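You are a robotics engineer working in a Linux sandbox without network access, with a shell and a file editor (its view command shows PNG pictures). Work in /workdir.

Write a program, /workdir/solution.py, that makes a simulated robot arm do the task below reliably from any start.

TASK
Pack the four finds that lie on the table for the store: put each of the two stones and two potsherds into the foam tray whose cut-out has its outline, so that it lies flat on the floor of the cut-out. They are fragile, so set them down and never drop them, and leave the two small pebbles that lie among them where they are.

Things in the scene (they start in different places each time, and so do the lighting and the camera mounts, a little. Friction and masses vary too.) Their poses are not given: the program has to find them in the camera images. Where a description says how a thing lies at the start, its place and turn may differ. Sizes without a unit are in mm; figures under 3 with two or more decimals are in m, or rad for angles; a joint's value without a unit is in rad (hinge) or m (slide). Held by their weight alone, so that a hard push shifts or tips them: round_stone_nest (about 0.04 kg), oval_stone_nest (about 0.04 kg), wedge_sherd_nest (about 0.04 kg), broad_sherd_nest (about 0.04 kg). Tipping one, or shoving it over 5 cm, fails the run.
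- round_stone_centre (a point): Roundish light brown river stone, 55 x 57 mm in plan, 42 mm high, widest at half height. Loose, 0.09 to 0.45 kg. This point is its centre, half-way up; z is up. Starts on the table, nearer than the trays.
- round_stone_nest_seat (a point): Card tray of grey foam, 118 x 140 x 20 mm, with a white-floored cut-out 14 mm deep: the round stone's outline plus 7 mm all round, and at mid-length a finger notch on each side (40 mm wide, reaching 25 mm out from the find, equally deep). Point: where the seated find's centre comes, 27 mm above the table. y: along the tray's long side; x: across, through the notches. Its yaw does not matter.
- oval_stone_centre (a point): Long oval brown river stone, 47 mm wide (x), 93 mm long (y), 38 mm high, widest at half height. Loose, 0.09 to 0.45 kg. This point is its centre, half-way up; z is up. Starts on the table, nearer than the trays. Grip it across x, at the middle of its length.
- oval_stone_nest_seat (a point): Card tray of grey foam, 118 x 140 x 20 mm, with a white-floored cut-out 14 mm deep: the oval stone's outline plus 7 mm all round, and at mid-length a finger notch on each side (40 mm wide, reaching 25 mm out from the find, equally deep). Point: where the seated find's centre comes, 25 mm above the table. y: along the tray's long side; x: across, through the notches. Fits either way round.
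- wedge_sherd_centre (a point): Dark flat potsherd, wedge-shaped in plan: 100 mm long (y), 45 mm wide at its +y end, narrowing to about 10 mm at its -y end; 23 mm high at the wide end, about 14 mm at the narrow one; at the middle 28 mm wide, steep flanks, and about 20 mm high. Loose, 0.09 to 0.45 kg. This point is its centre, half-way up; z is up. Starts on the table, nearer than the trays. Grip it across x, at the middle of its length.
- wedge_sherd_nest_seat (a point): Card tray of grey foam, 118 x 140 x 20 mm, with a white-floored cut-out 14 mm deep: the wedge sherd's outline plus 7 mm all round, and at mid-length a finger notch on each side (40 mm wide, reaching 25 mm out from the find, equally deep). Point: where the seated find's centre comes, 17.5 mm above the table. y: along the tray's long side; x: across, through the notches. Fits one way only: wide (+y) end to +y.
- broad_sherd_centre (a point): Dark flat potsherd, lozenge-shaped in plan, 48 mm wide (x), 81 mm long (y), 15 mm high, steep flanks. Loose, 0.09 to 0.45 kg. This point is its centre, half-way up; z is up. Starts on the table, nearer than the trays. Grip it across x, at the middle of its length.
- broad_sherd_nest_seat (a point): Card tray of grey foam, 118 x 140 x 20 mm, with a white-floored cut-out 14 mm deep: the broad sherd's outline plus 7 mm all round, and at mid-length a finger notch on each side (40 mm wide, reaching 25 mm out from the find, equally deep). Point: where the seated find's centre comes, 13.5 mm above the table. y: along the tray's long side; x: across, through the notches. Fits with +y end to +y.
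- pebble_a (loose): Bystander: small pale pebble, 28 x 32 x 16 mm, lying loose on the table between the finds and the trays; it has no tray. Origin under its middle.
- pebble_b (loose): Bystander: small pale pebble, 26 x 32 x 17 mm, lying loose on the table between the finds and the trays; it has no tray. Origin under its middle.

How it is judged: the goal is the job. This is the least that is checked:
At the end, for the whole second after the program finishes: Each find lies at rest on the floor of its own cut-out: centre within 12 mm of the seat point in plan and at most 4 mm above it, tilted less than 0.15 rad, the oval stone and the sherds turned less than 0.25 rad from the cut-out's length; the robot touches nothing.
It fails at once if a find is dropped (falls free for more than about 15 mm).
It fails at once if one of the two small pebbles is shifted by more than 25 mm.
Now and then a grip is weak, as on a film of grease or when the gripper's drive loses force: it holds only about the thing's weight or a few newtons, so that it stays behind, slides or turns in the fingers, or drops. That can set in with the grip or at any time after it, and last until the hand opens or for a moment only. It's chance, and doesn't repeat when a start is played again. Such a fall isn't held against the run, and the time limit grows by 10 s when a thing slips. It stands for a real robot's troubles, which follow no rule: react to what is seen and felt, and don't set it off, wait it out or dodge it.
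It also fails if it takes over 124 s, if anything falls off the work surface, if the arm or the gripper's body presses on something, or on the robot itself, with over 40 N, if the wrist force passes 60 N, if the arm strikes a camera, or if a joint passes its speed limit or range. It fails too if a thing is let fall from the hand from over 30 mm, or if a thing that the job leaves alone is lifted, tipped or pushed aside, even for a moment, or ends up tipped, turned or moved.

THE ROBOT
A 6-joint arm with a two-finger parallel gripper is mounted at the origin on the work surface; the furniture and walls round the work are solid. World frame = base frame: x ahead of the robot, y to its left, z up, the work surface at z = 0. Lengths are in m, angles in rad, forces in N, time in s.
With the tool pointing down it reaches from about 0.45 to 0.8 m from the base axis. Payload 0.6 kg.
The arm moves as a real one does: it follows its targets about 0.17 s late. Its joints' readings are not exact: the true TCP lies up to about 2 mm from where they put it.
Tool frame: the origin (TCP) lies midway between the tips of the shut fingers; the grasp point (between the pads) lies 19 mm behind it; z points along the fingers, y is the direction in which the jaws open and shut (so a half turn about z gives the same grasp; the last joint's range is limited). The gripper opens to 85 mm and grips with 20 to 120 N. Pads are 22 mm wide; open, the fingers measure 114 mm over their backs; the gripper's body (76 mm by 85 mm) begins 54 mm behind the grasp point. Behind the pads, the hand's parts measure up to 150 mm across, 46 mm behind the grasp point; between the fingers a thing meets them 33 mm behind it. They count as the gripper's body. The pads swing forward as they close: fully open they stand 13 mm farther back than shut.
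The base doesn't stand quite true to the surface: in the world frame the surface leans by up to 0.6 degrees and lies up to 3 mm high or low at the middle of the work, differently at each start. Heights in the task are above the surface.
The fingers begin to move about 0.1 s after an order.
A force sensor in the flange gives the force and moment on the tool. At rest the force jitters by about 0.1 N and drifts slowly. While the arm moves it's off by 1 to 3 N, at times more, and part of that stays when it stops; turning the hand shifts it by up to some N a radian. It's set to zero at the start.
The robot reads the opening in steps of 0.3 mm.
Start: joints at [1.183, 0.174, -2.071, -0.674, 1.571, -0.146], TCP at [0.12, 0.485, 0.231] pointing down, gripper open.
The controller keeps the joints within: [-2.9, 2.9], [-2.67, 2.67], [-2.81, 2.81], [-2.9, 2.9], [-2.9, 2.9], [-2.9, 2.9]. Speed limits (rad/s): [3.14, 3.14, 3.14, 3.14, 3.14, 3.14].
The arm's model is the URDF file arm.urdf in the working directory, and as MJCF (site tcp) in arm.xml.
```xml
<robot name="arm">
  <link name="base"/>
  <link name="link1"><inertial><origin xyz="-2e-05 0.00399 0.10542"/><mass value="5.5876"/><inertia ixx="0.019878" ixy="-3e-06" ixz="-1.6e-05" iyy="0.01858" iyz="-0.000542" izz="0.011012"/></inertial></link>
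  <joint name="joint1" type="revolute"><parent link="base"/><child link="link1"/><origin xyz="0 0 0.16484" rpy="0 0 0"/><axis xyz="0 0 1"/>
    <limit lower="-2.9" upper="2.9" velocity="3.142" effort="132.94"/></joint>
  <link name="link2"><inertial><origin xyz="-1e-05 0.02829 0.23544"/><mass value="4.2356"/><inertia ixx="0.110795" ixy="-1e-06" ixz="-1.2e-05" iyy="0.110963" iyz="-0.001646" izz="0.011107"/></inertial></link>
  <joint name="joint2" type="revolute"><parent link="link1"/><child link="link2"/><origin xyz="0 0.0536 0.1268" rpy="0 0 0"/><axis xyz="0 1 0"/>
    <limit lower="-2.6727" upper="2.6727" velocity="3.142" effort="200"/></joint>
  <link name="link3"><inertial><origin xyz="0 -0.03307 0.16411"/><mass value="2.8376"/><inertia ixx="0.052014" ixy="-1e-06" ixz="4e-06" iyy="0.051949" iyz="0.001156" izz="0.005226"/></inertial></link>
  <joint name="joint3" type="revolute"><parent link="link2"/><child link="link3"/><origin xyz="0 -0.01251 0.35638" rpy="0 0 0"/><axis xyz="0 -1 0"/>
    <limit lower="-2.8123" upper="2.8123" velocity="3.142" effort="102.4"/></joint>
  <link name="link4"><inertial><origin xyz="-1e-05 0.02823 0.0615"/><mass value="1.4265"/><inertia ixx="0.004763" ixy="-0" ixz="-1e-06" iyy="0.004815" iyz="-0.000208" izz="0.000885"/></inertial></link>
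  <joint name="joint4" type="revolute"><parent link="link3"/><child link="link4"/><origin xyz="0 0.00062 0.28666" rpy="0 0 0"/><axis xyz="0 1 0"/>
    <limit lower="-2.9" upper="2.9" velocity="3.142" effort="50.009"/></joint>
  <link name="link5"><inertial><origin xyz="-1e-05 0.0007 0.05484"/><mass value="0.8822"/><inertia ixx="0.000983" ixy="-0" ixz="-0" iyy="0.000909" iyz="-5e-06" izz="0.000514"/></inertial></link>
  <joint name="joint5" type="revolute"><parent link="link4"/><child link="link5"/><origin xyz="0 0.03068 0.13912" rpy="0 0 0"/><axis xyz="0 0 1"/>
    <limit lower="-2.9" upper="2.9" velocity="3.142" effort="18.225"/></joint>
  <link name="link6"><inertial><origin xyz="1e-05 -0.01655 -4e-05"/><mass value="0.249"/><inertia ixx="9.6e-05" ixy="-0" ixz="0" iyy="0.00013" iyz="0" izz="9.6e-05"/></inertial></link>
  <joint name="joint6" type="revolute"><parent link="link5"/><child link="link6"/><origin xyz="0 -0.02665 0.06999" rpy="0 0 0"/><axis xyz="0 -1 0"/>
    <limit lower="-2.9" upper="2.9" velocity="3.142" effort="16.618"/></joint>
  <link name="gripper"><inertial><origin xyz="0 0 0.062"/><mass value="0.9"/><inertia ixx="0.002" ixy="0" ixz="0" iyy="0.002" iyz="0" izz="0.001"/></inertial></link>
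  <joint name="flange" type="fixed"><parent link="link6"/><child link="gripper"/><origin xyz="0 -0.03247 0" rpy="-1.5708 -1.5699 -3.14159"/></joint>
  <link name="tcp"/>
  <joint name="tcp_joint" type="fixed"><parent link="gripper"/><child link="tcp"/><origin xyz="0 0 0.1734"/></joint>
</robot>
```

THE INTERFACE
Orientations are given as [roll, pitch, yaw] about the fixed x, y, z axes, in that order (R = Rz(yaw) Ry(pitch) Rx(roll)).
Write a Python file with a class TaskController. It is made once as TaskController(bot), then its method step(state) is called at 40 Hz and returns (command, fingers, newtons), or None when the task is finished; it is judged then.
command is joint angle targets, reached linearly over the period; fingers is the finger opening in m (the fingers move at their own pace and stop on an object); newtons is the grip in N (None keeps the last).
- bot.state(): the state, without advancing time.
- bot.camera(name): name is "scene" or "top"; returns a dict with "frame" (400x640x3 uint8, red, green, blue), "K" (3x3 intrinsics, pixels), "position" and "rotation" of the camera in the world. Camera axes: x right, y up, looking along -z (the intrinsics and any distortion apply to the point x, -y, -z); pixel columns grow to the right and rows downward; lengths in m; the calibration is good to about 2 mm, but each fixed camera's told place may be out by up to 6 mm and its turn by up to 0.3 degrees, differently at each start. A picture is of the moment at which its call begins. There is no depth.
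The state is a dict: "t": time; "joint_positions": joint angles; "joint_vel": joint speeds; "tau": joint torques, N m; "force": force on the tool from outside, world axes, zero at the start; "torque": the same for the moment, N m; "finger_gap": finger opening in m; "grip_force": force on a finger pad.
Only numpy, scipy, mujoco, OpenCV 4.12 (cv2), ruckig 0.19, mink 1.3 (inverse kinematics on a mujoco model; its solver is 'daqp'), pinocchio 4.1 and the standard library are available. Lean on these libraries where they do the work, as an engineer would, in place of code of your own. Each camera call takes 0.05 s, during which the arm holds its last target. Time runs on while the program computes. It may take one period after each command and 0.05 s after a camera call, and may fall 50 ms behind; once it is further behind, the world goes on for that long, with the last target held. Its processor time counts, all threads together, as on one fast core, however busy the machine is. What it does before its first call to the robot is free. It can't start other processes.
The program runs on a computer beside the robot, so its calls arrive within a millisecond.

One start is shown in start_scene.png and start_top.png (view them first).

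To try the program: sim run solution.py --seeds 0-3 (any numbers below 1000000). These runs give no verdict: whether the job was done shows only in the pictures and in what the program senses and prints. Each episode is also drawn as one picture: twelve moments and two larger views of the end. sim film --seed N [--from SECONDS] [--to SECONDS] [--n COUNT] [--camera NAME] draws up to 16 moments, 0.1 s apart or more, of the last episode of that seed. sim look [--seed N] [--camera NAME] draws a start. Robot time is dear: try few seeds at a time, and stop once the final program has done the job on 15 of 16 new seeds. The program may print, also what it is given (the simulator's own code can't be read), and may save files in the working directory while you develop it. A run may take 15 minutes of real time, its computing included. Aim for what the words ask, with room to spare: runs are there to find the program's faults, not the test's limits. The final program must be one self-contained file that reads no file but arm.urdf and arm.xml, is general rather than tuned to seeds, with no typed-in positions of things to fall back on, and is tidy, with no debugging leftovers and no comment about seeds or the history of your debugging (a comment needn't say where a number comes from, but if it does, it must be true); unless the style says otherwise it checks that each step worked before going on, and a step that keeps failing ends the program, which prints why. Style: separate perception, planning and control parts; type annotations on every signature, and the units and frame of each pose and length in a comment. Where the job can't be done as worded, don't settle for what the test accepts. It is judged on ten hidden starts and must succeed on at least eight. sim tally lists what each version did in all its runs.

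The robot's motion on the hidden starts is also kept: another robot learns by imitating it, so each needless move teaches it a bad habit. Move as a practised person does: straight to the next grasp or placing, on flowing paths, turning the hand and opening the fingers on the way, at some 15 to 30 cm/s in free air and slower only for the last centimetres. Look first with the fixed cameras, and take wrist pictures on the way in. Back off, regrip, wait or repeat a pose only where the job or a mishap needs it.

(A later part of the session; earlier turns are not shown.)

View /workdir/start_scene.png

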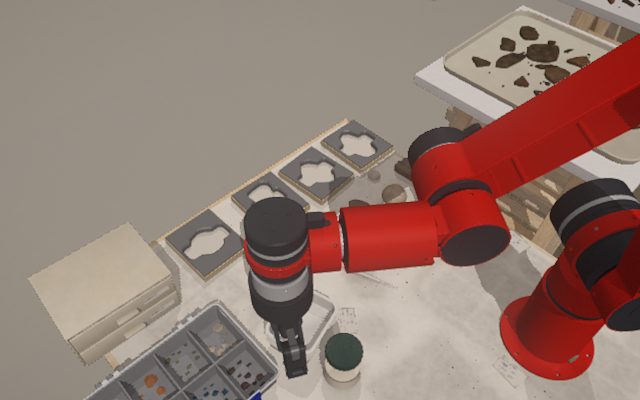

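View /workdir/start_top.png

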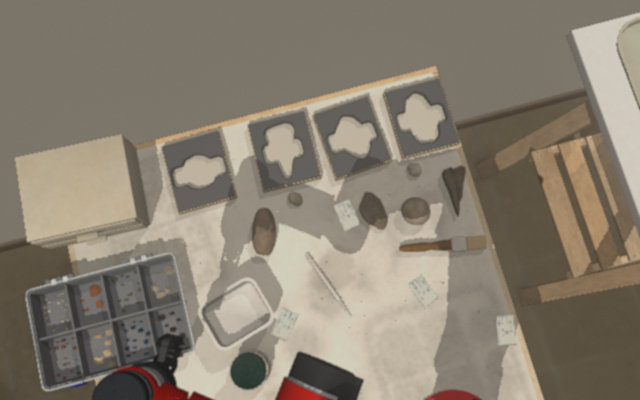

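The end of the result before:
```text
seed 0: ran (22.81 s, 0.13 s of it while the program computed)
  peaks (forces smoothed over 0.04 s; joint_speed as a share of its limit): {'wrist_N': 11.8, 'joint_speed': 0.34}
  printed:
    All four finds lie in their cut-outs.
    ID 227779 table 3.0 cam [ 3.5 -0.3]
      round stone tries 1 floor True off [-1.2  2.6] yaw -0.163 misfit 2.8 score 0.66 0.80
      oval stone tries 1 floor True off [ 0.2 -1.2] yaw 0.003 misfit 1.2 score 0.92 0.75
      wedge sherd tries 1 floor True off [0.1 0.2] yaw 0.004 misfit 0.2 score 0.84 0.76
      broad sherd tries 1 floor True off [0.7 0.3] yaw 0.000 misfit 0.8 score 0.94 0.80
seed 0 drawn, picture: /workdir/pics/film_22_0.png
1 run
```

View /workdir/pics/film_22_0.png

```bash
cd /workdir; python show.py 227779 0 12 2
```

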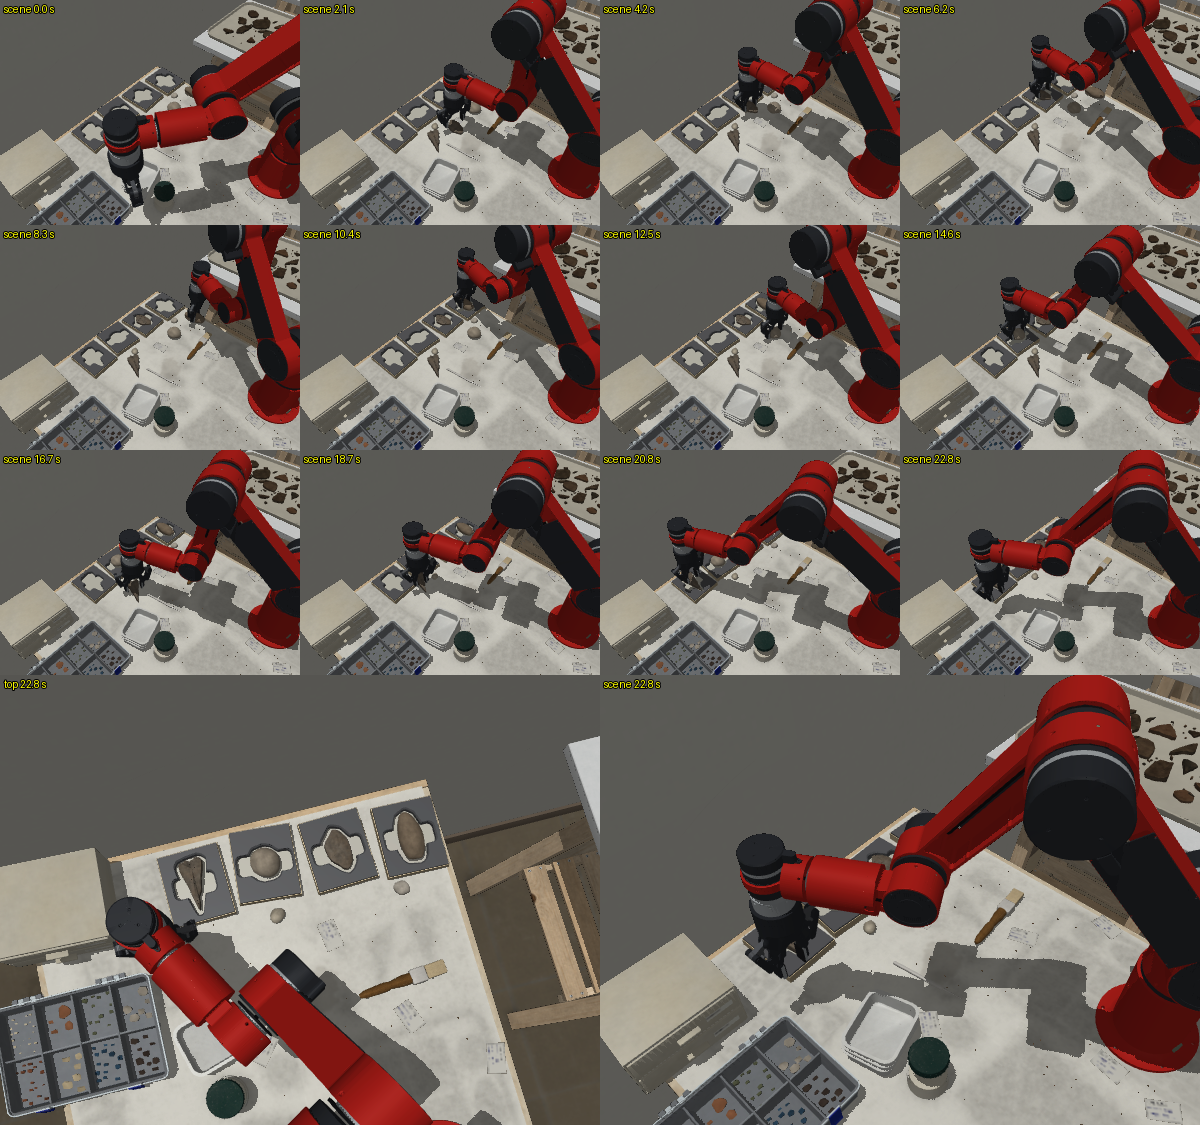

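```text
0.100 118.3 480.7 226.2 -0.24 tz 226.2 o 85.0 g 85.5 gf 0 [ 0.  -0.3  0.1] [-0.01 -0.    0.  ] _pick/_move
0.283 118.3 480.7 226.2 -0.24 tz 226.2 o 85.0 g 85.5 gf 0 [ 0.1 -0.3 -0.1] [-0.    0.01  0.  ] _pick/_move
0.333 118.3 480.5 226.1 -0.24 tz 226.2 o 64.0 g 85.5 gf 0 [-0.1  0.2  0.4] [-0.01 -0.    0.  ] _pick/_move
0.383 117.8 479.7 225.3 -0.24 tz 226.2 o 64.0 g 85.0 gf 0 [-0.6  0.2  0.2] [ 0.    0.02 -0.  ] _pick/_move
0.433 117.9 478.6 224.5 -0.25 tz 226.2 o 64.0 g 85.0 gf 0 [-0.7  0.  -0.4] [0.   0.03 0.  ] _pick/_move
0.483 119.1 477.6 224.5 -0.25 tz 226.2 o 64.0 g 79.3 gf 0 [-0.4  0.3 -0.7] [ 0.04  0.04 -0.  ] _pick/_move
0.533 121.6 475.9 225.0 -0.26 tz 226.2 o 64.0 g 72.8 gf 0 [-1.   1.5 -0.9] [ 0.05  0.05 -0.  ] _pick/_move
0.583 125.4 473.0 225.4 -0.28 tz 226.2 o 64.0 g 65.7 gf 0 [-2.1  1.2 -0.9] [ 0.05  0.06 -0.  ] _pick/_move
0.633 130.7 468.7 225.6 -0.31 tz 226.2 o 64.0 g 63.9 gf 0 [-1.1  1.6 -0.7] [ 0.05  0.06 -0.  ] _pick/_move
0.683 137.5 463.0 225.7 -0.34 tz 225.6 o 64.0 g 63.9 gf 0 [-1.8  1.1  0.2] [ 0.04  0.04 -0.  ] _pick/_move
0.733 145.6 456.1 225.8 -0.37 tz 223.9 o 64.0 g 63.9 gf 0 [-0.9  0.1 -0.2] [ 0.02  0.   -0.  ] _pick/_move
0.783 154.6 448.4 225.7 -0.42 tz 220.7 o 64.0 g 63.9 gf 0 [-1.   0.6  0.4] [ 0.02  0.01 -0.01] _pick/_move
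0.833 164.4 440.3 225.3 -0.46 tz 216.0 o 64.0 g 63.9 gf 0 [-0.7 -0.5  0.8] [ 0.   -0.   -0.01] _pick/_move
0.883 174.5 431.8 224.1 -0.51 tz 209.9 o 64.0 g 63.9 gf 0 [ 0.2 -0.8  0. ] [-0.02 -0.02 -0.01] _pick/_move
0.933 184.9 423.1 221.7 -0.56 tz 202.2 o 64.0 g 63.9 gf 0 [ 1.1 -0.6 -0.8] [-0.02 -0.04  0.  ] _pick/_move
0.983 195.3 414.1 217.9 -0.61 tz 193.6 o 64.0 g 63.9 gf 0 [ 1.  -0.9 -0.4] [-0.   -0.06 -0.01] _pick/_move
1.033 205.8 405.0 212.9 -0.66 tz 184.6 o 64.0 g 63.9 gf 0 [ 2.1 -0.1  1.6] [-0.05 -0.05 -0.01] _pick/_move
1.083 216.5 396.2 206.8 -0.71 tz 175.6 o 64.0 g 63.9 gf 0 [1.9 0.5 1.3] [-0.03 -0.07 -0.01] _pick/_move
1.133 227.1 387.0 199.3 -0.76 tz 166.6 o 64.0 g 63.9 gf 0 [ 3.1 -0.2  0.2] [-0.06 -0.08 -0.01] _pick/_move
1.183 237.5 377.7 190.9 -0.81 tz 157.6 o 64.0 g 63.9 gf 0 [ 3.1 -1.7  0.2] [-0.04 -0.07 -0.02] _pick/_move
1.233 248.0 368.5 182.3 -0.86 tz 148.6 o 64.0 g 63.9 gf 0 [ 2.8 -1.1 -0.3] [-0.06 -0.1  -0.02] _pick/_move
1.283 258.6 359.3 173.6 -0.91 tz 139.6 o 64.0 g 63.9 gf 0 [ 2.  -1.5  0.5] [-0.07 -0.09 -0.01] _pick/_move
1.333 269.2 350.2 164.8 -0.96 tz 130.6 o 64.0 g 63.9 gf 0 [ 1.9 -1.5 -0.2] [-0.07 -0.1  -0.04] _pick/_move
1.383 279.8 341.0 155.9 -1.01 tz 121.6 o 64.0 g 63.9 gf 0 [ 4.1 -0.5  0.3] [-0.07 -0.12 -0.02] _pick/_move
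1.433 290.4 331.8 147.0 -1.06 tz 112.6 o 64.0 g 63.9 gf 0 [ 4.  -3.5 -0.1] [-0.09 -0.11 -0.02] _pick/_move
1.483 301.0 322.6 138.1 -1.11 tz 103.6 o 64.0 g 63.9 gf 0 [ 4.  -2.2  0.8] [-0.11 -0.12 -0.03] _pick/_move
1.533 311.7 313.4 129.2 -1.16 tz 94.6 o 64.0 g 63.9 gf 0 [ 2.9 -2.1 -0.4] [-0.11 -0.12 -0.03] _pick/_move
1.583 322.3 304.2 120.3 -1.21 tz 85.6 o 64.0 g 63.9 gf 0 [ 4.2 -2.1  0.6] [-0.11 -0.14 -0.04] _pick/_move
1.633 332.9 294.9 111.4 -1.26 tz 76.6 o 64.0 g 63.9 gf 0 [ 4.3 -3.6  1.5] [-0.13 -0.14 -0.04] _pick/_move
1.683 343.4 285.6 102.4 -1.31 tz 67.6 o 64.0 g 63.9 gf 0 [ 4.1 -3.5  0.1] [-0.13 -0.15 -0.04] _pick/_move
1.783 362.8 266.9 84.0 -1.41 tz 58.6 o 64.0 g 63.9 gf 0 [ 3.9 -4.5 -1.3] [-0.21 -0.26 -0.06] _pick/_move
1.833 369.8 259.9 76.9 -1.44 tz 49.6 o 64.0 g 63.9 gf 0 [ 4.2 -5.1 -0.6] [-0.22 -0.14 -0.04] _pick/_move
1.883 377.1 254.4 70.9 -1.47 tz 40.6 o 64.0 g 63.9 gf 0 [ 4.8 -4.4  0.4] [-0.14 -0.14 -0.04] _pick/_move
1.933 384.5 248.2 64.0 -1.51 tz 31.9 o 64.0 g 63.9 gf 0 [ 6.2 -5.1  1.2] [-0.2  -0.19 -0.06] _pick/_move
1.983 390.4 242.7 56.1 -1.54 tz 24.0 o 64.0 g 63.9 gf 0 [ 5.3 -5.8  0.4] [-0.19 -0.19 -0.06] _pick/_move
2.033 394.8 237.8 47.6 -1.56 tz 17.4 o 64.0 g 63.9 gf 0 [ 6.3 -5.3  0.6] [-0.22 -0.2  -0.04] _pick/_move
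2.083 397.7 234.0 39.1 -1.58 tz 12.3 o 64.0 g 63.9 gf 0 [ 5.  -6.2  0.2] [-0.23 -0.19 -0.06] _pick/_move
2.133 399.3 231.3 31.1 -1.60 tz 8.8 o 64.0 g 63.9 gf 0 [ 4.9 -5.6  0.2] [-0.22 -0.18 -0.06] _pick/_move
2.183 400.3 229.5 24.0 -1.60 tz 6.4 o 64.0 g 63.9 gf 0 [ 4.2 -5.5 -0.3] [-0.22 -0.17 -0.06] _pick/_move
2.233 400.8 228.5 18.1 -1.61 tz 4.6 o 64.0 g 63.9 gf 0 [ 4.5 -5.3 -0.2] [-0.21 -0.16 -0.06] _pick/_move
2.283 401.1 228.0 13.6 -1.61 tz 2.8 o 64.0 g 63.9 gf 0 [ 5.  -5.2 -0. ] [-0.19 -0.14 -0.06] _pick/feel_down
2.333 401.4 227.7 10.2 -1.61 tz 1.2 o 64.0 g 63.9 gf 0 [ 5.2 -4.9 -0.3] [-0.21 -0.16 -0.06] _pick/feel_down
2.383 401.5 227.6 7.6 -1.62 tz -0.1 o 64.0 g 63.9 gf 0 [ 4.5 -5.9 -0.5] [-0.2  -0.15 -0.06] _pick/feel_down
2.433 401.4 227.6 5.4 -1.62 tz -1.0 o 64.0 g 63.9 gf 0 [ 4.7 -5.6  0. ] [-0.2  -0.15 -0.06] _pick/feel_down
2.483 401.2 227.6 3.5 -1.62 tz -1.8 o 64.0 g 63.9 gf 0 [ 4.6 -6.  -0.1] [-0.2  -0.15 -0.06] _pick/feel_down
2.533 401.1 227.5 1.9 -1.62 tz -2.5 o 64.0 g 63.9 gf 0 [ 3.9 -5.8  0.5] [-0.2  -0.16 -0.05] _pick/feel_down
2.583 400.9 227.5 0.7 -1.62 tz -3.2 o 64.0 g 63.9 gf 0 [ 5.2 -5.5  0.2] [-0.2  -0.17 -0.06] _pick/feel_down
2.633 400.9 227.4 -0.4 -1.62 tz -3.9 o 64.0 g 63.9 gf 0 [ 4.7 -5.5  0.3] [-0.2  -0.16 -0.07] _pick/feel_down
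2.683 400.8 227.4 -1.3 -1.62 tz -4.6 o 64.0 g 63.9 gf 0 [ 4.8 -5.8 -0. ] [-0.21 -0.16 -0.06] _pick/feel_down
2.733 400.7 227.4 -2.1 -1.62 tz -5.3 o 64.0 g 63.9 gf 0 [ 4.8 -5.5 -0.3] [-0.2  -0.14 -0.07] _pick/feel_down
2.783 400.7 227.4 -3.0 -1.62 tz -6.0 o 64.0 g 63.9 gf 0 [ 5.4 -5.6 -0.6] [-0.2  -0.16 -0.06] _pick/feel_down
2.833 400.6 227.3 -3.7 -1.62 tz -6.7 o 64.0 g 63.9 gf 0 [ 4.9 -5.6  0.4] [-0.2  -0.16 -0.07] _pick/feel_down
2.883 400.7 227.4 -4.0 -1.62 tz 1.6 o 64.0 g 63.9 gf 3 [ 0.8 -8.3  7.6] [-0.38  0.6   0.07] _pick/settle
2.933 400.6 227.4 -3.9 -1.62 tz 1.6 o 64.0 g 63.9 gf 3 [ 2.1 -7.4  5.2] [-0.36  0.42  0.04] _pick/settle
2.983 400.6 227.3 -3.1 -1.62 tz 1.6 o 64.0 g 63.9 gf 0 [ 5.  -5.6 -0.6] [-0.18 -0.16 -0.06] _pick/settle
3.033 400.9 227.5 -1.2 -1.62 tz 1.6 o 0.0 g 63.9 gf 0 [ 5.2 -6.1  0.2] [-0.2  -0.16 -0.06] _pick
3.183 400.7 227.5 1.2 -1.62 tz 1.6 o 0.0 g 58.0 gf 0 [ 4.9 -6.  -0.7] [-0.21 -0.17 -0.07] _pick/close
3.233 400.5 227.5 1.3 -1.62 tz 1.6 o 0.0 g 50.9 gf 0 [ 4.9 -6.1 -0.9] [-0.22 -0.17 -0.07] _pick/close
3.283 400.8 227.6 1.9 -1.62 tz 1.6 o 0.0 g 44.7 gf 48 [ 5.1 -6.   2.5] [-0.21 -0.24 -0.06] _pick/close
3.333 400.7 227.7 1.8 -1.62 tz 1.6 o 0.0 g 44.7 gf 46 [ 5.3 -4.9  2.8] [-0.13 -0.29 -0.05] _pick/close
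3.383 400.6 227.5 1.8 -1.62 tz 1.8 o 0.0 g 44.7 gf 46 [ 4.5 -5.7  2.1] [-0.24 -0.16 -0.06] _put/_move
3.433 400.6 227.5 1.8 -1.62 tz 2.6 o 0.0 g 44.7 gf 46 [ 5.1 -5.6  1.2] [-0.19 -0.25 -0.06] _put/_move
3.483 400.5 227.5 1.8 -1.62 tz 5.0 o 0.0 g 44.7 gf 46 [ 5.  -5.4  1.1] [-0.19 -0.24 -0.05] _put/_move
3.533 400.1 227.4 1.8 -1.62 tz 9.5 o 0.0 g 44.7 gf 46 [ 5.3 -5.1 -0.8] [-0.17 -0.22 -0.06] _put/_move
3.583 399.2 227.0 2.2 -1.62 tz 15.6 o 0.0 g 44.7 gf 46 [ 4.7 -5.9 -2. ] [-0.18 -0.14 -0.07] _put/_move
3.633 398.6 226.8 4.0 -1.62 tz 22.6 o 0.0 g 44.7 gf 46 [ 4.1 -6.1 -3.3] [-0.22 -0.15 -0.07] _put/_move
3.683 398.9 226.9 7.8 -1.62 tz 29.8 o 0.0 g 44.7 gf 46 [ 4.7 -5.6 -1.9] [-0.2  -0.15 -0.07] _put/_move
3.733 399.4 227.1 13.0 -1.62 tz 36.4 o 0.0 g 44.7 gf 46 [ 4.6 -5.5 -1.9] [-0.19 -0.14 -0.07] _put/_move
3.783 400.4 227.2 18.8 -1.61 tz 41.7 o 0.0 g 44.7 gf 46 [ 4.3 -5.8 -1.1] [-0.16 -0.12 -0.06] _put/_move
3.833 402.3 226.5 24.9 -1.61 tz 45.0 o 0.0 g 44.7 gf 46 [ 4.  -5.9 -0.8] [-0.19 -0.07 -0.06] _put/_move
3.883 405.9 225.5 30.7 -1.60 tz 46.4 o 0.0 g 44.7 gf 46 [ 4.2 -5.5 -1.3] [-0.18 -0.08 -0.06] _put/_move
3.933 411.8 224.2 36.0 -1.59 tz 46.8 o 0.0 g 44.7 gf 46 [ 2.8 -4.7 -1.6] [-0.17 -0.06 -0.06] _put/_move
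3.983 419.5 222.2 39.9 -1.57 tz 46.8 o 0.0 g 44.7 gf 46 [ 3.  -4.9  0.3] [-0.16 -0.07 -0.06] _put/_move
4.033 428.8 219.7 42.4 -1.55 tz 46.8 o 0.0 g 44.7 gf 46 [ 2.9 -4.7  0.1] [-0.16 -0.09 -0.05] _put/_move
4.083 439.5 216.7 43.7 -1.53 tz 46.8 o 0.0 g 44.7 gf 46 [ 4.3 -6.  -0.6] [-0.16 -0.11 -0.06] _put/_move
4.133 451.3 213.3 44.7 -1.51 tz 46.8 o 0.0 g 44.7 gf 46 [ 4.  -7.3 -1.1] [-0.17 -0.1  -0.06] _put/_move
4.183 464.1 210.0 45.6 -1.49 tz 46.8 o 0.0 g 44.7 gf 46 [ 4.6 -6.1 -0.8] [-0.16 -0.14 -0.05] _put/_move
4.233 477.1 206.4 45.8 -1.46 tz 46.5 o 0.0 g 44.7 gf 46 [ 4.2 -5.9 -0.4] [-0.17 -0.14 -0.05] _put/_move
4.283 490.0 202.6 45.7 -1.44 tz 45.3 o 0.0 g 44.7 gf 46 [ 4.3 -4.6 -1.2] [-0.17 -0.14 -0.05] _put/_move
4.333 503.1 198.9 45.6 -1.41 tz 42.8 o 0.0 g 44.7 gf 46 [ 3.8 -4.5 -0.9] [-0.16 -0.15 -0.04] _put/_move
4.383 516.2 195.3 45.2 -1.39 tz 39.3 o 0.0 g 44.7 gf 46 [ 3.2 -3.7 -1.1] [-0.17 -0.16 -0.04] _put/_move
4.433 528.6 191.8 44.3 -1.37 tz 35.6 o 0.0 g 44.7 gf 46 [ 4.2 -4.  -0.5] [-0.15 -0.19 -0.04] _put/_move
4.483 539.7 188.6 42.5 -1.35 tz 32.2 o 0.0 g 44.7 gf 46 [ 4.8 -3.5 -1. ] [-0.15 -0.2  -0.04] _put/_move
4.533 548.9 185.8 39.8 -1.33 tz 29.7 o 0.0 g 44.7 gf 46 [ 5.5 -3.2 -1.4] [-0.15 -0.22 -0.03] _put/_move
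4.583 556.0 183.5 36.6 -1.31 tz 27.9 o 0.0 g 44.7 gf 46 [ 5.5 -4.2 -1. ] [-0.16 -0.21 -0.04] _put/_move
4.633 561.2 181.8 33.3 -1.30 tz 26.1 o 0.0 g 44.7 gf 46 [ 5.5 -3.7 -1.2] [-0.16 -0.2  -0.05] _put/_move
4.683 564.7 180.6 30.5 -1.30 tz 24.4 o 0.0 g 44.7 gf 46 [ 4.2 -5.1 -0.5] [-0.16 -0.18 -0.03] _put/feel_down
4.733 567.2 180.0 28.2 -1.29 tz 22.6 o 0.0 g 44.7 gf 46 [ 4.9 -4.3 -0.7] [-0.15 -0.17 -0.04] _put/feel_down
4.783 568.8 179.8 26.3 -1.29 tz 20.9 o 0.0 g 44.7 gf 46 [ 4.1 -4.  -1.3] [-0.14 -0.16 -0.03] _put/feel_down
4.833 570.0 179.6 24.6 -1.29 tz 19.1 o 0.0 g 44.7 gf 46 [ 4.3 -3.9 -1. ] [-0.13 -0.15 -0.04] _put/feel_down
4.883 570.9 179.6 23.0 -1.28 tz 17.4 o 0.0 g 44.7 gf 46 [ 4.3 -3.9 -0.7] [-0.13 -0.15 -0.05] _put/feel_down
4.933 571.6 179.5 21.5 -1.28 tz 15.6 o 0.0 g 44.7 gf 46 [ 4.7 -3.1 -0.8] [-0.13 -0.15 -0.04] _put/feel_down
4.983 572.1 179.5 19.9 -1.28 tz 14.0 o 0.0 g 44.7 gf 46 [ 4.6 -3.7 -0.8] [-0.14 -0.14 -0.04] _put/feel_down
5.033 572.5 179.4 18.2 -1.28 tz 12.8 o 0.0 g 44.7 gf 46 [ 4.5 -3.9 -0.8] [-0.13 -0.16 -0.04] _put/feel_down
5.083 572.6 179.3 16.5 -1.28 tz 11.9 o 0.0 g 44.7 gf 46 [ 4.4 -3.8 -0.9] [-0.13 -0.14 -0.04] _put/feel_down
5.133 572.8 179.3 15.0 -1.28 tz 11.2 o 0.0 g 44.7 gf 46 [ 3.7 -4.1 -1.2] [-0.13 -0.15 -0.03] _put/feel_down
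5.183 572.9 179.2 13.7 -1.28 tz 10.5 o 0.0 g 44.7 gf 46 [ 4.2 -4.2 -1. ] [-0.13 -0.12 -0.04] _put/feel_down
5.233 573.0 179.2 12.6 -1.28 tz 9.8 o 0.0 g 44.7 gf 46 [ 4.5 -4.1 -0.5] [-0.13 -0.14 -0.04] _put/feel_down
5.283 573.2 179.2 11.8 -1.28 tz 9.1 o 0.0 g 44.7 gf 46 [ 4.6 -3.9 -0.9] [-0.13 -0.14 -0.04] _put/feel_down
5.333 573.3 179.2 11.1 -1.28 tz 8.4 o 0.0 g 44.7 gf 46 [ 4.3 -3.7 -0.9] [-0.13 -0.13 -0.03] _put/feel_down
5.383 573.4 179.1 10.4 -1.28 tz 7.7 o 0.0 g 44.7 gf 46 [ 4.6 -3.4 -0.5] [-0.12 -0.14 -0.04] _put/feel_down
5.433 573.5 179.2 9.7 -1.28 tz 7.0 o 0.0 g 44.7 gf 46 [ 4.4 -3.7 -0.9] [-0.13 -0.14 -0.05] _put/feel_down
5.483 573.5 179.1 9.0 -1.28 tz 6.3 o 0.0 g 44.7 gf 46 [ 4.4 -3.8 -0.7] [-0.12 -0.15 -0.04] _put/feel_down
5.533 573.5 179.1 8.3 -1.28 tz 5.6 o 0.0 g 44.7 gf 46 [ 4.5 -4.1 -1. ] [-0.14 -0.14 -0.05] _put/feel_down
5.583 573.6 179.2 7.6 -1.28 tz 4.9 o 0.0 g 44.7 gf 46 [ 2.8 -4.4  3.4] [-0.14  0.08 -0.04] _put/feel_down
5.633 574.2 179.3 7.6 -1.28 tz 7.7 o 52.7 g 44.7 gf 46 [ 3.3 -3.8  3.1] [-0.12 -0.01 -0.03] _put
5.783 573.9 179.2 6.9 -1.28 tz 7.7 o 52.7 g 50.6 gf 0 [ 4.4 -4.2  0.2] [-0.13 -0.14 -0.05] _put/open
5.833 573.4 179.1 6.5 -1.28 tz 7.8 o 52.7 g 52.7 gf 0 [ 4.1 -3.6 -0.8] [-0.13 -0.12 -0.04] _pick/_move
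5.883 573.7 179.2 7.0 -1.28 tz 8.7 o 52.7 g 52.7 gf 0 [ 4.5 -3.9  0.3] [-0.13 -0.15 -0.04] _pick/_move
5.933 574.0 179.2 7.5 -1.28 tz 11.0 o 52.7 g 52.7 gf 0 [ 4.8 -3.4 -0. ] [-0.15 -0.14 -0.04] _pick/_move
5.983 573.7 179.1 7.7 -1.28 tz 15.5 o 52.7 g 52.7 gf 0 [ 4.4 -3.7 -0. ] [-0.13 -0.15 -0.04] _pick/_move
6.033 573.2 179.1 8.4 -1.28 tz 22.1 o 52.7 g 52.7 gf 0 [ 4.6 -3.6 -0.7] [-0.13 -0.14 -0.05] _pick/_move
6.083 572.7 178.9 10.3 -1.28 tz 29.9 o 64.5 g 52.7 gf 0 [ 4.5 -3.  -1.7] [-0.13 -0.14 -0.03] _pick/_move
6.133 572.4 178.7 14.1 -1.28 tz 38.4 o 64.5 g 52.7 gf 0 [ 3.9 -3.9 -1.3] [-0.13 -0.14 -0.03] _pick/_move
6.183 572.2 178.0 19.8 -1.28 tz 46.6 o 64.5 g 55.1 gf 0 [ 4.3 -3.5 -0.4] [-0.11 -0.16 -0.05] _pick/_move
6.233 571.7 176.5 26.9 -1.28 tz 54.0 o 64.5 g 62.2 gf 0 [ 3.9 -3.4 -0.4] [-0.1  -0.17 -0.04] _pick/_move
6.283 570.5 173.5 34.8 -1.28 tz 59.7 o 64.5 g 64.5 gf 0 [ 3.6 -3.  -0.3] [-0.07 -0.18 -0.05] _pick/_move
6.333 568.2 168.9 42.8 -1.27 tz 63.2 o 64.5 g 64.5 gf 0 [ 4.3 -3.4  0.5] [-0.08 -0.19 -0.04] _pick/_move
6.383 565.1 162.4 50.2 -1.26 tz 64.8 o 64.5 g 64.5 gf 0 [ 4.6 -3.   0.3] [-0.07 -0.17 -0.04] _pick/_move
6.433 560.8 154.2 56.3 -1.26 tz 65.3 o 64.5 g 64.5 gf 0 [ 4.4 -2.8  0.2] [-0.06 -0.19 -0.05] _pick/_move
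6.483 555.4 144.4 60.7 -1.25 tz 65.3 o 64.5 g 64.5 gf 0 [ 3.8 -3.3  0.5] [-0.09 -0.16 -0.05] _pick/_move
6.533 549.4 133.6 63.5 -1.24 tz 65.3 o 64.5 g 64.5 gf 0 [ 3.5 -3.9  0.8] [-0.1  -0.16 -0.03] _pick/_move
6.583 543.0 122.1 65.0 -1.23 tz 65.3 o 64.5 g 64.5 gf 0 [ 3.8 -3.7  0.2] [-0.09 -0.14 -0.04] _pick/_move
6.633 536.2 110.3 65.8 -1.22 tz 65.3 o 64.5 g 64.5 gf 0 [ 4.2 -2.9  0. ] [-0.11 -0.14 -0.05] _pick/_move
6.683 529.4 98.3 66.2 -1.20 tz 65.3 o 64.5 g 64.5 gf 0 [ 6.1 -3.4  0.5] [-0.11 -0.14 -0.04] _pick/_move
6.733 522.7 86.2 66.5 -1.19 tz 65.3 o 64.5 g 64.5 gf 0 [ 4.1 -3.7  0.4] [-0.12 -0.14 -0.05] _pick/_move
6.783 515.9 74.0 66.6 -1.18 tz 65.3 o 64.5 g 64.5 gf 0 [ 3.7 -3.5 -0.2] [-0.12 -0.13 -0.04] _pick/_move
6.833 509.1 61.8 66.8 -1.17 tz 65.3 o 64.5 g 64.5 gf 0 [ 4.6 -3.4  0.4] [-0.11 -0.14 -0.03] _pick/_move
6.883 502.3 49.7 66.9 -1.16 tz 64.9 o 64.5 g 64.5 gf 0 [ 5.1 -2.9  1.4] [-0.11 -0.15 -0.03] _pick/_move
6.983 489.6 27.3 66.7 -1.14 tz 63.5 o 64.5 g 64.5 gf 0 [ 3.6 -4.3  0. ] [-0.22 -0.08 -0.04] _pick/_move
7.033 485.1 19.8 66.8 -1.13 tz 60.6 o 64.5 g 64.5 gf 0 [ 4.8 -3.1  0.3] [-0.06 -0.13 -0.03] _pick/_move
7.083 481.0 11.5 66.7 -1.12 tz 56.3 o 64.5 g 64.5 gf 0 [ 4.5 -2.6  0.6] [-0.1  -0.13 -0.03] _pick/_move
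7.133 476.9 3.5 65.8 -1.11 tz 50.4 o 64.5 g 64.5 gf 0 [ 3.2 -2.9  0.9] [-0.13 -0.1  -0.03] _pick/_move
7.183 473.5 -3.3 64.0 -1.11 tz 43.4 o 64.5 g 64.5 gf 0 [ 3.4 -2.3  1.3] [-0.11 -0.11 -0.04] _pick/_move
7.233 470.7 -9.1 60.6 -1.10 tz 35.8 o 64.5 g 64.5 gf 0 [ 3.9 -2.3  0.6] [-0.14 -0.1  -0.04] _pick/_move
7.283 468.4 -13.2 55.7 -1.10 tz 28.3 o 64.5 g 64.5 gf 0 [ 4.  -3.3  0.6] [-0.14 -0.11 -0.05] _pick/_move
7.333 466.8 -15.9 49.7 -1.10 tz 21.4 o 64.5 g 64.5 gf 0 [ 3.8 -3.2  0.4] [-0.13 -0.09 -0.04] _pick/_move
7.383 465.8 -17.6 43.0 -1.09 tz 15.8 o 64.5 g 64.5 gf 0 [ 4.1 -3.1  0.6] [-0.13 -0.12 -0.03] _pick/_move
7.433 465.1 -18.5 36.0 -1.09 tz 11.7 o 64.5 g 64.5 gf 0 [ 4.1 -2.6  0.3] [-0.13 -0.15 -0.04] _pick/_move
7.483 464.0 -19.0 29.1 -1.09 tz 9.1 o 64.5 g 64.5 gf 0 [ 3.9 -2.3 -0.1] [-0.11 -0.11 -0.04] _pick/_move
7.533 463.2 -19.1 23.0 -1.09 tz 7.9 o 64.5 g 64.5 gf 0 [ 4.  -2.2 -0.6] [-0.09 -0.12 -0.04] _pick/_move
7.583 463.0 -19.3 18.3 -1.09 tz 7.6 o 64.5 g 64.5 gf 0 [ 4.6 -2.7 -0.7] [-0.1  -0.13 -0.04] _pick/_move
7.633 462.9 -19.3 14.9 -1.09 tz 7.6 o 64.5 g 64.5 gf 0 [ 3.8 -2.7 -0.3] [-0.09 -0.12 -0.04] _pick/settle
7.683 462.7 -19.3 12.6 -1.09 tz 7.6 o 64.5 g 64.5 gf 0 [ 3.4 -2.7  0.1] [-0.09 -0.14 -0.03] _pick/settle
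7.733 462.5 -19.3 11.1 -1.09 tz 7.6 o 64.5 g 64.5 gf 0 [ 3.9 -2.1  0. ] [-0.09 -0.14 -0.03] _pick/settle
7.783 462.4 -19.3 10.2 -1.09 tz 7.6 o 0.0 g 64.5 gf 0 [ 4.3 -2.2 -0.5] [-0.09 -0.14 -0.04] _pick
7.933 462.1 -19.2 8.9 -1.09 tz 7.6 o 0.0 g 58.6 gf 0 [ 4.5 -2.4  0.1] [-0.1  -0.15 -0.03] _pick/close
7.983 461.9 -19.2 8.6 -1.09 tz 7.6 o 0.0 g 51.5 gf 0 [ 4.1 -2.9 -0. ] [-0.1  -0.13 -0.03] _pick/close
8.033 462.1 -19.0 8.8 -1.09 tz 7.6 o 0.0 g 44.1 gf 40 [-1.2 -1.  13.5] [ 0.31  0.88 -0.05] _pick/close
8.083 462.6 -19.1 8.9 -1.09 tz 7.6 o 0.0 g 43.8 gf 47 [ 2.6 -1.8  8.8] [ 0.12  0.36 -0.04] _pick/close
8.133 462.6 -19.2 8.9 -1.09 tz 7.7 o 0.0 g 43.8 gf 46 [ 3.5 -2.4  5.2] [ 0.01  0.07 -0.05] _put/_move
8.183 462.6 -19.2 8.9 -1.09 tz 8.6 o 0.0 g 43.8 gf 46 [ 3.2 -2.3  6.1] [ 0.04  0.1  -0.04] _put/_move
8.233 462.6 -19.2 8.9 -1.09 tz 10.9 o 0.0 g 43.8 gf 46 [ 3.3 -2.2  6.1] [-0.    0.11 -0.04] _put/_move
8.283 462.6 -19.2 9.0 -1.09 tz 15.4 o 0.0 g 43.8 gf 46 [ 4.2 -2.3  4.3] [-0.02 -0.15 -0.04] _put/_move
8.333 461.9 -19.2 9.0 -1.09 tz 21.5 o 0.0 g 43.8 gf 46 [ 5.4 -4.  -0.7] [-0.13 -0.27 -0.03] _put/_move
8.383 459.9 -18.8 9.6 -1.09 tz 28.7 o 0.0 g 43.8 gf 46 [ 2.9 -2.6 -3.3] [-0.1  -0.06 -0.03] _put/_move
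8.433 459.2 -18.5 12.7 -1.09 tz 36.0 o 0.0 g 43.8 gf 46 [ 2.8 -3.1 -3.5] [-0.08 -0.07 -0.03] _put/_move
8.483 460.0 -18.8 18.2 -1.09 tz 42.8 o 0.0 g 43.8 gf 46 [ 3.7 -3.  -2.1] [-0.12 -0.14 -0.02] _put/_move
8.533 461.0 -18.8 24.3 -1.09 tz 48.3 o 0.0 g 43.8 gf 46 [ 3.9 -2.3 -2.8] [-0.13 -0.15 -0.04] _put/_move
8.583 462.1 -18.1 30.5 -1.10 tz 51.9 o 0.0 g 43.8 gf 46 [ 3.  -2.9 -3. ] [-0.14 -0.04 -0.03] _put/_move
8.633 464.8 -16.7 36.3 -1.10 tz 53.5 o 0.0 g 43.8 gf 46 [ 2.9 -4.1 -3.1] [-0.13 -0.02 -0.03] _put/_move
8.683 469.7 -14.8 41.8 -1.11 tz 53.9 o 0.0 g 43.8 gf 46 [ 2.7 -3.9 -2.4] [-0.15 -0.04 -0.03] _put/_move
8.733 476.3 -12.0 45.9 -1.12 tz 54.0 o 0.0 g 43.8 gf 46 [ 4.1 -3.1 -0.8] [-0.15 -0.06 -0.03] _put/_move
8.783 484.4 -8.4 48.5 -1.14 tz 54.0 o 0.0 g 43.8 gf 46 [ 4.4 -3.3 -1.5] [-0.15 -0.05 -0.02] _put/_move
8.833 493.9 -4.0 49.9 -1.16 tz 54.0 o 0.0 g 43.8 gf 46 [ 2.9 -3.4 -2.8] [-0.14 -0.07 -0.03] _put/_move
8.883 504.7 0.9 51.0 -1.18 tz 53.9 o 0.0 g 43.8 gf 46 [ 2.8 -3.5 -2.5] [-0.13 -0.07 -0.04] _put/_move
8.933 516.6 6.1 51.8 -1.20 tz 53.4 o 0.0 g 43.8 gf 46 [ 1.8 -3.5 -1.5] [-0.13 -0.11 -0.03] _put/_move
8.983 528.5 11.6 52.0 -1.22 tz 51.8 o 0.0 g 43.8 gf 46 [ 3.3 -4.  -0.8] [-0.13 -0.13 -0.04] _put/_move
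9.033 540.5 17.1 51.8 -1.24 tz 48.9 o 0.0 g 43.8 gf 46 [ 4.3 -4.5  0.1] [-0.13 -0.14 -0.03] _put/_move
9.083 552.3 22.6 51.3 -1.26 tz 45.3 o 0.0 g 43.8 gf 46 [ 3.2 -4.2 -1. ] [-0.11 -0.16 -0.03] _put/_move
9.133 563.3 27.6 50.2 -1.28 tz 41.6 o 0.0 g 43.8 gf 46 [ 5.2 -3.9 -0.9] [-0.1  -0.21 -0.05] _put/_move
9.183 572.7 32.0 48.1 -1.30 tz 38.5 o 0.0 g 43.8 gf 46 [ 5.  -4.1 -1.3] [-0.11 -0.22 -0.04] _put/_move
9.233 580.2 35.8 45.2 -1.31 tz 36.3 o 0.0 g 43.8 gf 46 [ 5.  -3.4 -2.2] [-0.1  -0.24 -0.04] _put/_move
9.283 585.8 38.7 41.8 -1.32 tz 34.5 o 0.0 g 43.8 gf 46 [ 5.5 -3.9 -2. ] [-0.11 -0.23 -0.05] _put/_move
9.333 589.6 40.7 38.6 -1.33 tz 32.7 o 0.0 g 43.8 gf 46 [ 5.5 -3.6 -2.6] [-0.1  -0.22 -0.05] _put/feel_down
9.383 592.1 42.0 35.9 -1.33 tz 31.0 o 0.0 g 43.8 gf 46 [ 4.8 -3.8 -2.4] [-0.12 -0.18 -0.04] _put/feel_down
9.433 594.0 42.8 33.9 -1.34 tz 29.2 o 0.0 g 43.8 gf 46 [ 4.5 -3.9 -1.7] [-0.13 -0.16 -0.04] _put/feel_down
9.483 595.3 43.2 32.2 -1.34 tz 27.5 o 0.0 g 43.8 gf 46 [ 4.8 -4.2 -1.9] [-0.15 -0.17 -0.05] _put/feel_down
9.533 596.4 43.5 30.7 -1.34 tz 25.7 o 0.0 g 43.8 gf 46 [ 4.9 -4.3 -2.3] [-0.15 -0.16 -0.05] _put/feel_down
9.583 597.3 43.6 29.4 -1.34 tz 24.0 o 0.0 g 43.8 gf 46 [ 4.4 -4.2 -1.6] [-0.15 -0.15 -0.04] _put/feel_down
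9.633 597.9 43.8 28.0 -1.34 tz 22.2 o 0.0 g 43.8 gf 46 [ 4.8 -4.2 -1.7] [-0.13 -0.16 -0.04] _put/feel_down
9.683 598.3 43.8 26.4 -1.34 tz 20.8 o 0.0 g 43.8 gf 46 [ 4.7 -4.5 -1.7] [-0.16 -0.15 -0.05] _put/feel_down
9.733 598.5 43.9 24.7 -1.34 tz 19.7 o 0.0 g 43.8 gf 46 [ 4.5 -4.1 -2. ] [-0.15 -0.16 -0.05] _put/feel_down
9.783 598.6 44.0 23.1 -1.34 tz 18.8 o 0.0 g 43.8 gf 46 [ 4.4 -4.3 -1.9] [-0.15 -0.14 -0.05] _put/feel_down
9.833 598.7 44.1 21.6 -1.34 tz 18.1 o 0.0 g 43.8 gf 46 [ 4.6 -4.1 -1.5] [-0.14 -0.16 -0.04] _put/feel_down
9.883 598.8 44.1 20.4 -1.34 tz 17.4 o 0.0 g 43.8 gf 46 [ 4.3 -4.5 -2. ] [-0.15 -0.15 -0.04] _put/feel_down
9.933 599.0 44.1 19.5 -1.34 tz 16.7 o 0.0 g 43.8 gf 46 [ 3.9 -4.  -1.8] [-0.15 -0.15 -0.04] _put/feel_down
9.983 599.1 44.2 18.7 -1.34 tz 16.0 o 0.0 g 43.8 gf 46 [ 4.2 -4.1 -1.8] [-0.15 -0.15 -0.05] _put/feel_down
10.033 599.2 44.2 18.0 -1.34 tz 15.3 o 0.0 g 43.8 gf 46 [ 4.4 -3.7 -2.2] [-0.15 -0.14 -0.04] _put/feel_down
10.083 599.3 44.2 17.3 -1.34 tz 14.6 o 0.0 g 43.8 gf 46 [ 4.6 -3.5 -1.8] [-0.14 -0.14 -0.04] _put/feel_down
10.133 599.3 44.2 16.6 -1.34 tz 13.9 o 0.0 g 43.8 gf 46 [ 5. -4. -2.] [-0.13 -0.16 -0.04] _put/feel_down
10.183 599.3 44.2 15.9 -1.34 tz 13.2 o 0.0 g 43.8 gf 46 [ 4.7 -3.9 -2. ] [-0.15 -0.15 -0.05] _put/feel_down
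10.233 599.5 44.2 15.4 -1.34 tz 12.5 o 0.0 g 43.8 gf 46 [ 3.3 -4.1  1.1] [-0.15  0.03 -0.05] _put/feel_down
10.283 600.2 44.2 15.4 -1.34 tz 15.4 o 0.0 g 43.8 gf 46 [ 3.3 -4.1  3.2] [-0.15  0.17 -0.04] _put/stop
10.333 600.7 44.2 15.4 -1.34 tz 15.4 o 51.8 g 43.8 gf 47 [ 2.6 -4.1  5.4] [-0.13  0.29 -0.05] _put/open
10.483 599.4 44.2 14.2 -1.34 tz 15.4 o 51.8 g 51.5 gf 0 [ 4.5 -3.9 -0.3] [-0.14 -0.11 -0.05] _pick/_move
10.533 599.5 44.3 14.5 -1.34 tz 15.8 o 51.8 g 51.8 gf 0 [ 4.6 -3.9 -0.1] [-0.14 -0.15 -0.04] _pick/_move
10.583 599.9 44.2 15.1 -1.34 tz 17.4 o 51.8 g 51.8 gf 0 [ 4.7 -4.1  0.3] [-0.15 -0.16 -0.04] _pick/_move
10.633 599.9 44.2 15.4 -1.34 tz 20.8 o 51.8 g 51.8 gf 0 [ 4.9 -4.4  0.4] [-0.15 -0.16 -0.05] _pick/_move
10.683 599.4 44.2 15.8 -1.34 tz 26.3 o 51.8 g 51.8 gf 0 [ 5.1 -4.  -0. ] [-0.15 -0.15 -0.05] _pick/_move
10.733 598.8 44.3 16.9 -1.34 tz 33.5 o 51.8 g 51.8 gf 0 [ 4.5 -4.3 -1.2] [-0.15 -0.14 -0.05] _pick/_move
10.783 598.4 44.2 19.7 -1.34 tz 41.7 o 51.8 g 51.8 gf 0 [ 3.8 -4.7 -1. ] [-0.14 -0.14 -0.05] _pick/_move
10.833 598.5 44.2 24.4 -1.34 tz 49.9 o 73.5 g 51.8 gf 0 [ 4.2 -4.4 -1.5] [-0.14 -0.14 -0.05] _pick/_move
10.883 598.8 44.3 30.8 -1.34 tz 57.6 o 73.5 g 51.8 gf 0 [ 4.7 -4.3 -0.3] [-0.15 -0.16 -0.05] _pick/_move
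10.933 598.8 44.4 38.3 -1.34 tz 63.9 o 73.5 g 54.2 gf 0 [ 5.3 -5.1 -1.2] [-0.16 -0.18 -0.04] _pick/_move
10.983 597.8 44.9 46.2 -1.35 tz 68.2 o 73.5 g 61.3 gf 0 [ 5.6 -4.7 -0.3] [-0.17 -0.19 -0.04] _pick/_move
11.033 595.5 45.9 53.8 -1.35 tz 70.5 o 73.5 g 68.4 gf 0 [ 5.5 -5.1  0.3] [-0.17 -0.21 -0.05] _pick/_move
11.083 591.5 47.7 60.6 -1.35 tz 71.2 o 73.5 g 73.1 gf 0 [ 5.6 -5.3 -0.6] [-0.18 -0.21 -0.05] _pick/_move
11.133 585.4 50.2 65.7 -1.35 tz 71.3 o 73.5 g 73.4 gf 0 [ 5.5 -5.3  0.9] [-0.17 -0.22 -0.05] _pick/_move
11.183 577.1 53.5 68.9 -1.35 tz 71.3 o 73.5 g 73.4 gf 0 [ 5.1 -4.1 -0.5] [-0.18 -0.21 -0.05] _pick/_move
11.233 567.2 57.6 70.7 -1.36 tz 71.3 o 73.5 g 73.4 gf 0 [ 5.1 -3.4  0.5] [-0.17 -0.19 -0.04] _pick/_move
11.283 556.1 62.2 71.7 -1.36 tz 71.3 o 73.5 g 73.4 gf 0 [ 4.8 -4.5  0.3] [-0.16 -0.19 -0.04] _pick/_move
11.333 544.2 67.0 72.2 -1.36 tz 71.3 o 73.5 g 73.4 gf 0 [ 4.1 -4.5 -0.1] [-0.16 -0.16 -0.06] _pick/_move
11.383 531.8 72.1 72.4 -1.37 tz 71.3 o 73.5 g 73.4 gf 0 [ 4.6 -4.8 -0.2] [-0.15 -0.16 -0.04] _pick/_move
11.433 519.3 77.3 72.6 -1.37 tz 71.0 o 73.5 g 73.4 gf 0 [ 5.2 -4.8 -1.4] [-0.15 -0.17 -0.05] _pick/_move
11.483 506.7 82.4 72.8 -1.37 tz 69.8 o 73.5 g 73.4 gf 0 [ 4.7 -4.3 -1.2] [-0.16 -0.15 -0.05] _pick/_move
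11.533 494.3 87.6 72.8 -1.38 tz 67.2 o 73.5 g 73.4 gf 0 [ 4.3 -5.   0. ] [-0.15 -0.15 -0.06] _pick/_move
11.583 482.5 92.5 72.5 -1.38 tz 63.1 o 73.5 g 73.4 gf 0 [ 4.  -4.  -0.1] [-0.14 -0.12 -0.06] _pick/_move
11.633 471.8 96.9 71.5 -1.38 tz 57.6 o 73.5 g 73.4 gf 0 [ 3.9 -5.   2. ] [-0.14 -0.11 -0.05] _pick/_move
11.683 462.5 100.7 69.5 -1.39 tz 50.5 o 73.5 g 73.4 gf 0 [ 4.2 -4.9  1.5] [-0.14 -0.1  -0.06] _pick/_move
11.733 455.3 103.9 66.8 -1.39 tz 42.6 o 73.5 g 73.4 gf 0 [ 4.9 -4.9  1.2] [-0.14 -0.08 -0.05] _pick/_move
11.783 449.8 106.2 62.3 -1.39 tz 34.4 o 73.5 g 73.4 gf 0 [ 4.9 -4.8  1.1] [-0.13 -0.11 -0.07] _pick/_move
11.833 445.8 107.8 56.4 -1.39 tz 26.4 o 73.5 g 73.4 gf 0 [ 3.5 -4.7  0.4] [-0.13 -0.1  -0.04] _pick/_move
11.883 443.2 108.8 49.5 -1.39 tz 19.5 o 73.5 g 73.4 gf 0 [ 3.9 -5.1  0.2] [-0.14 -0.12 -0.06] _pick/_move
11.933 441.7 109.3 42.1 -1.39 tz 13.9 o 73.5 g 73.4 gf 0 [ 5.6 -5.   0.4] [-0.14 -0.14 -0.05] _pick/_move
11.983 440.7 109.6 34.7 -1.39 tz 9.9 o 73.5 g 73.4 gf 0 [ 5.  -4.6  0.4] [-0.16 -0.14 -0.04] _pick/_move
```

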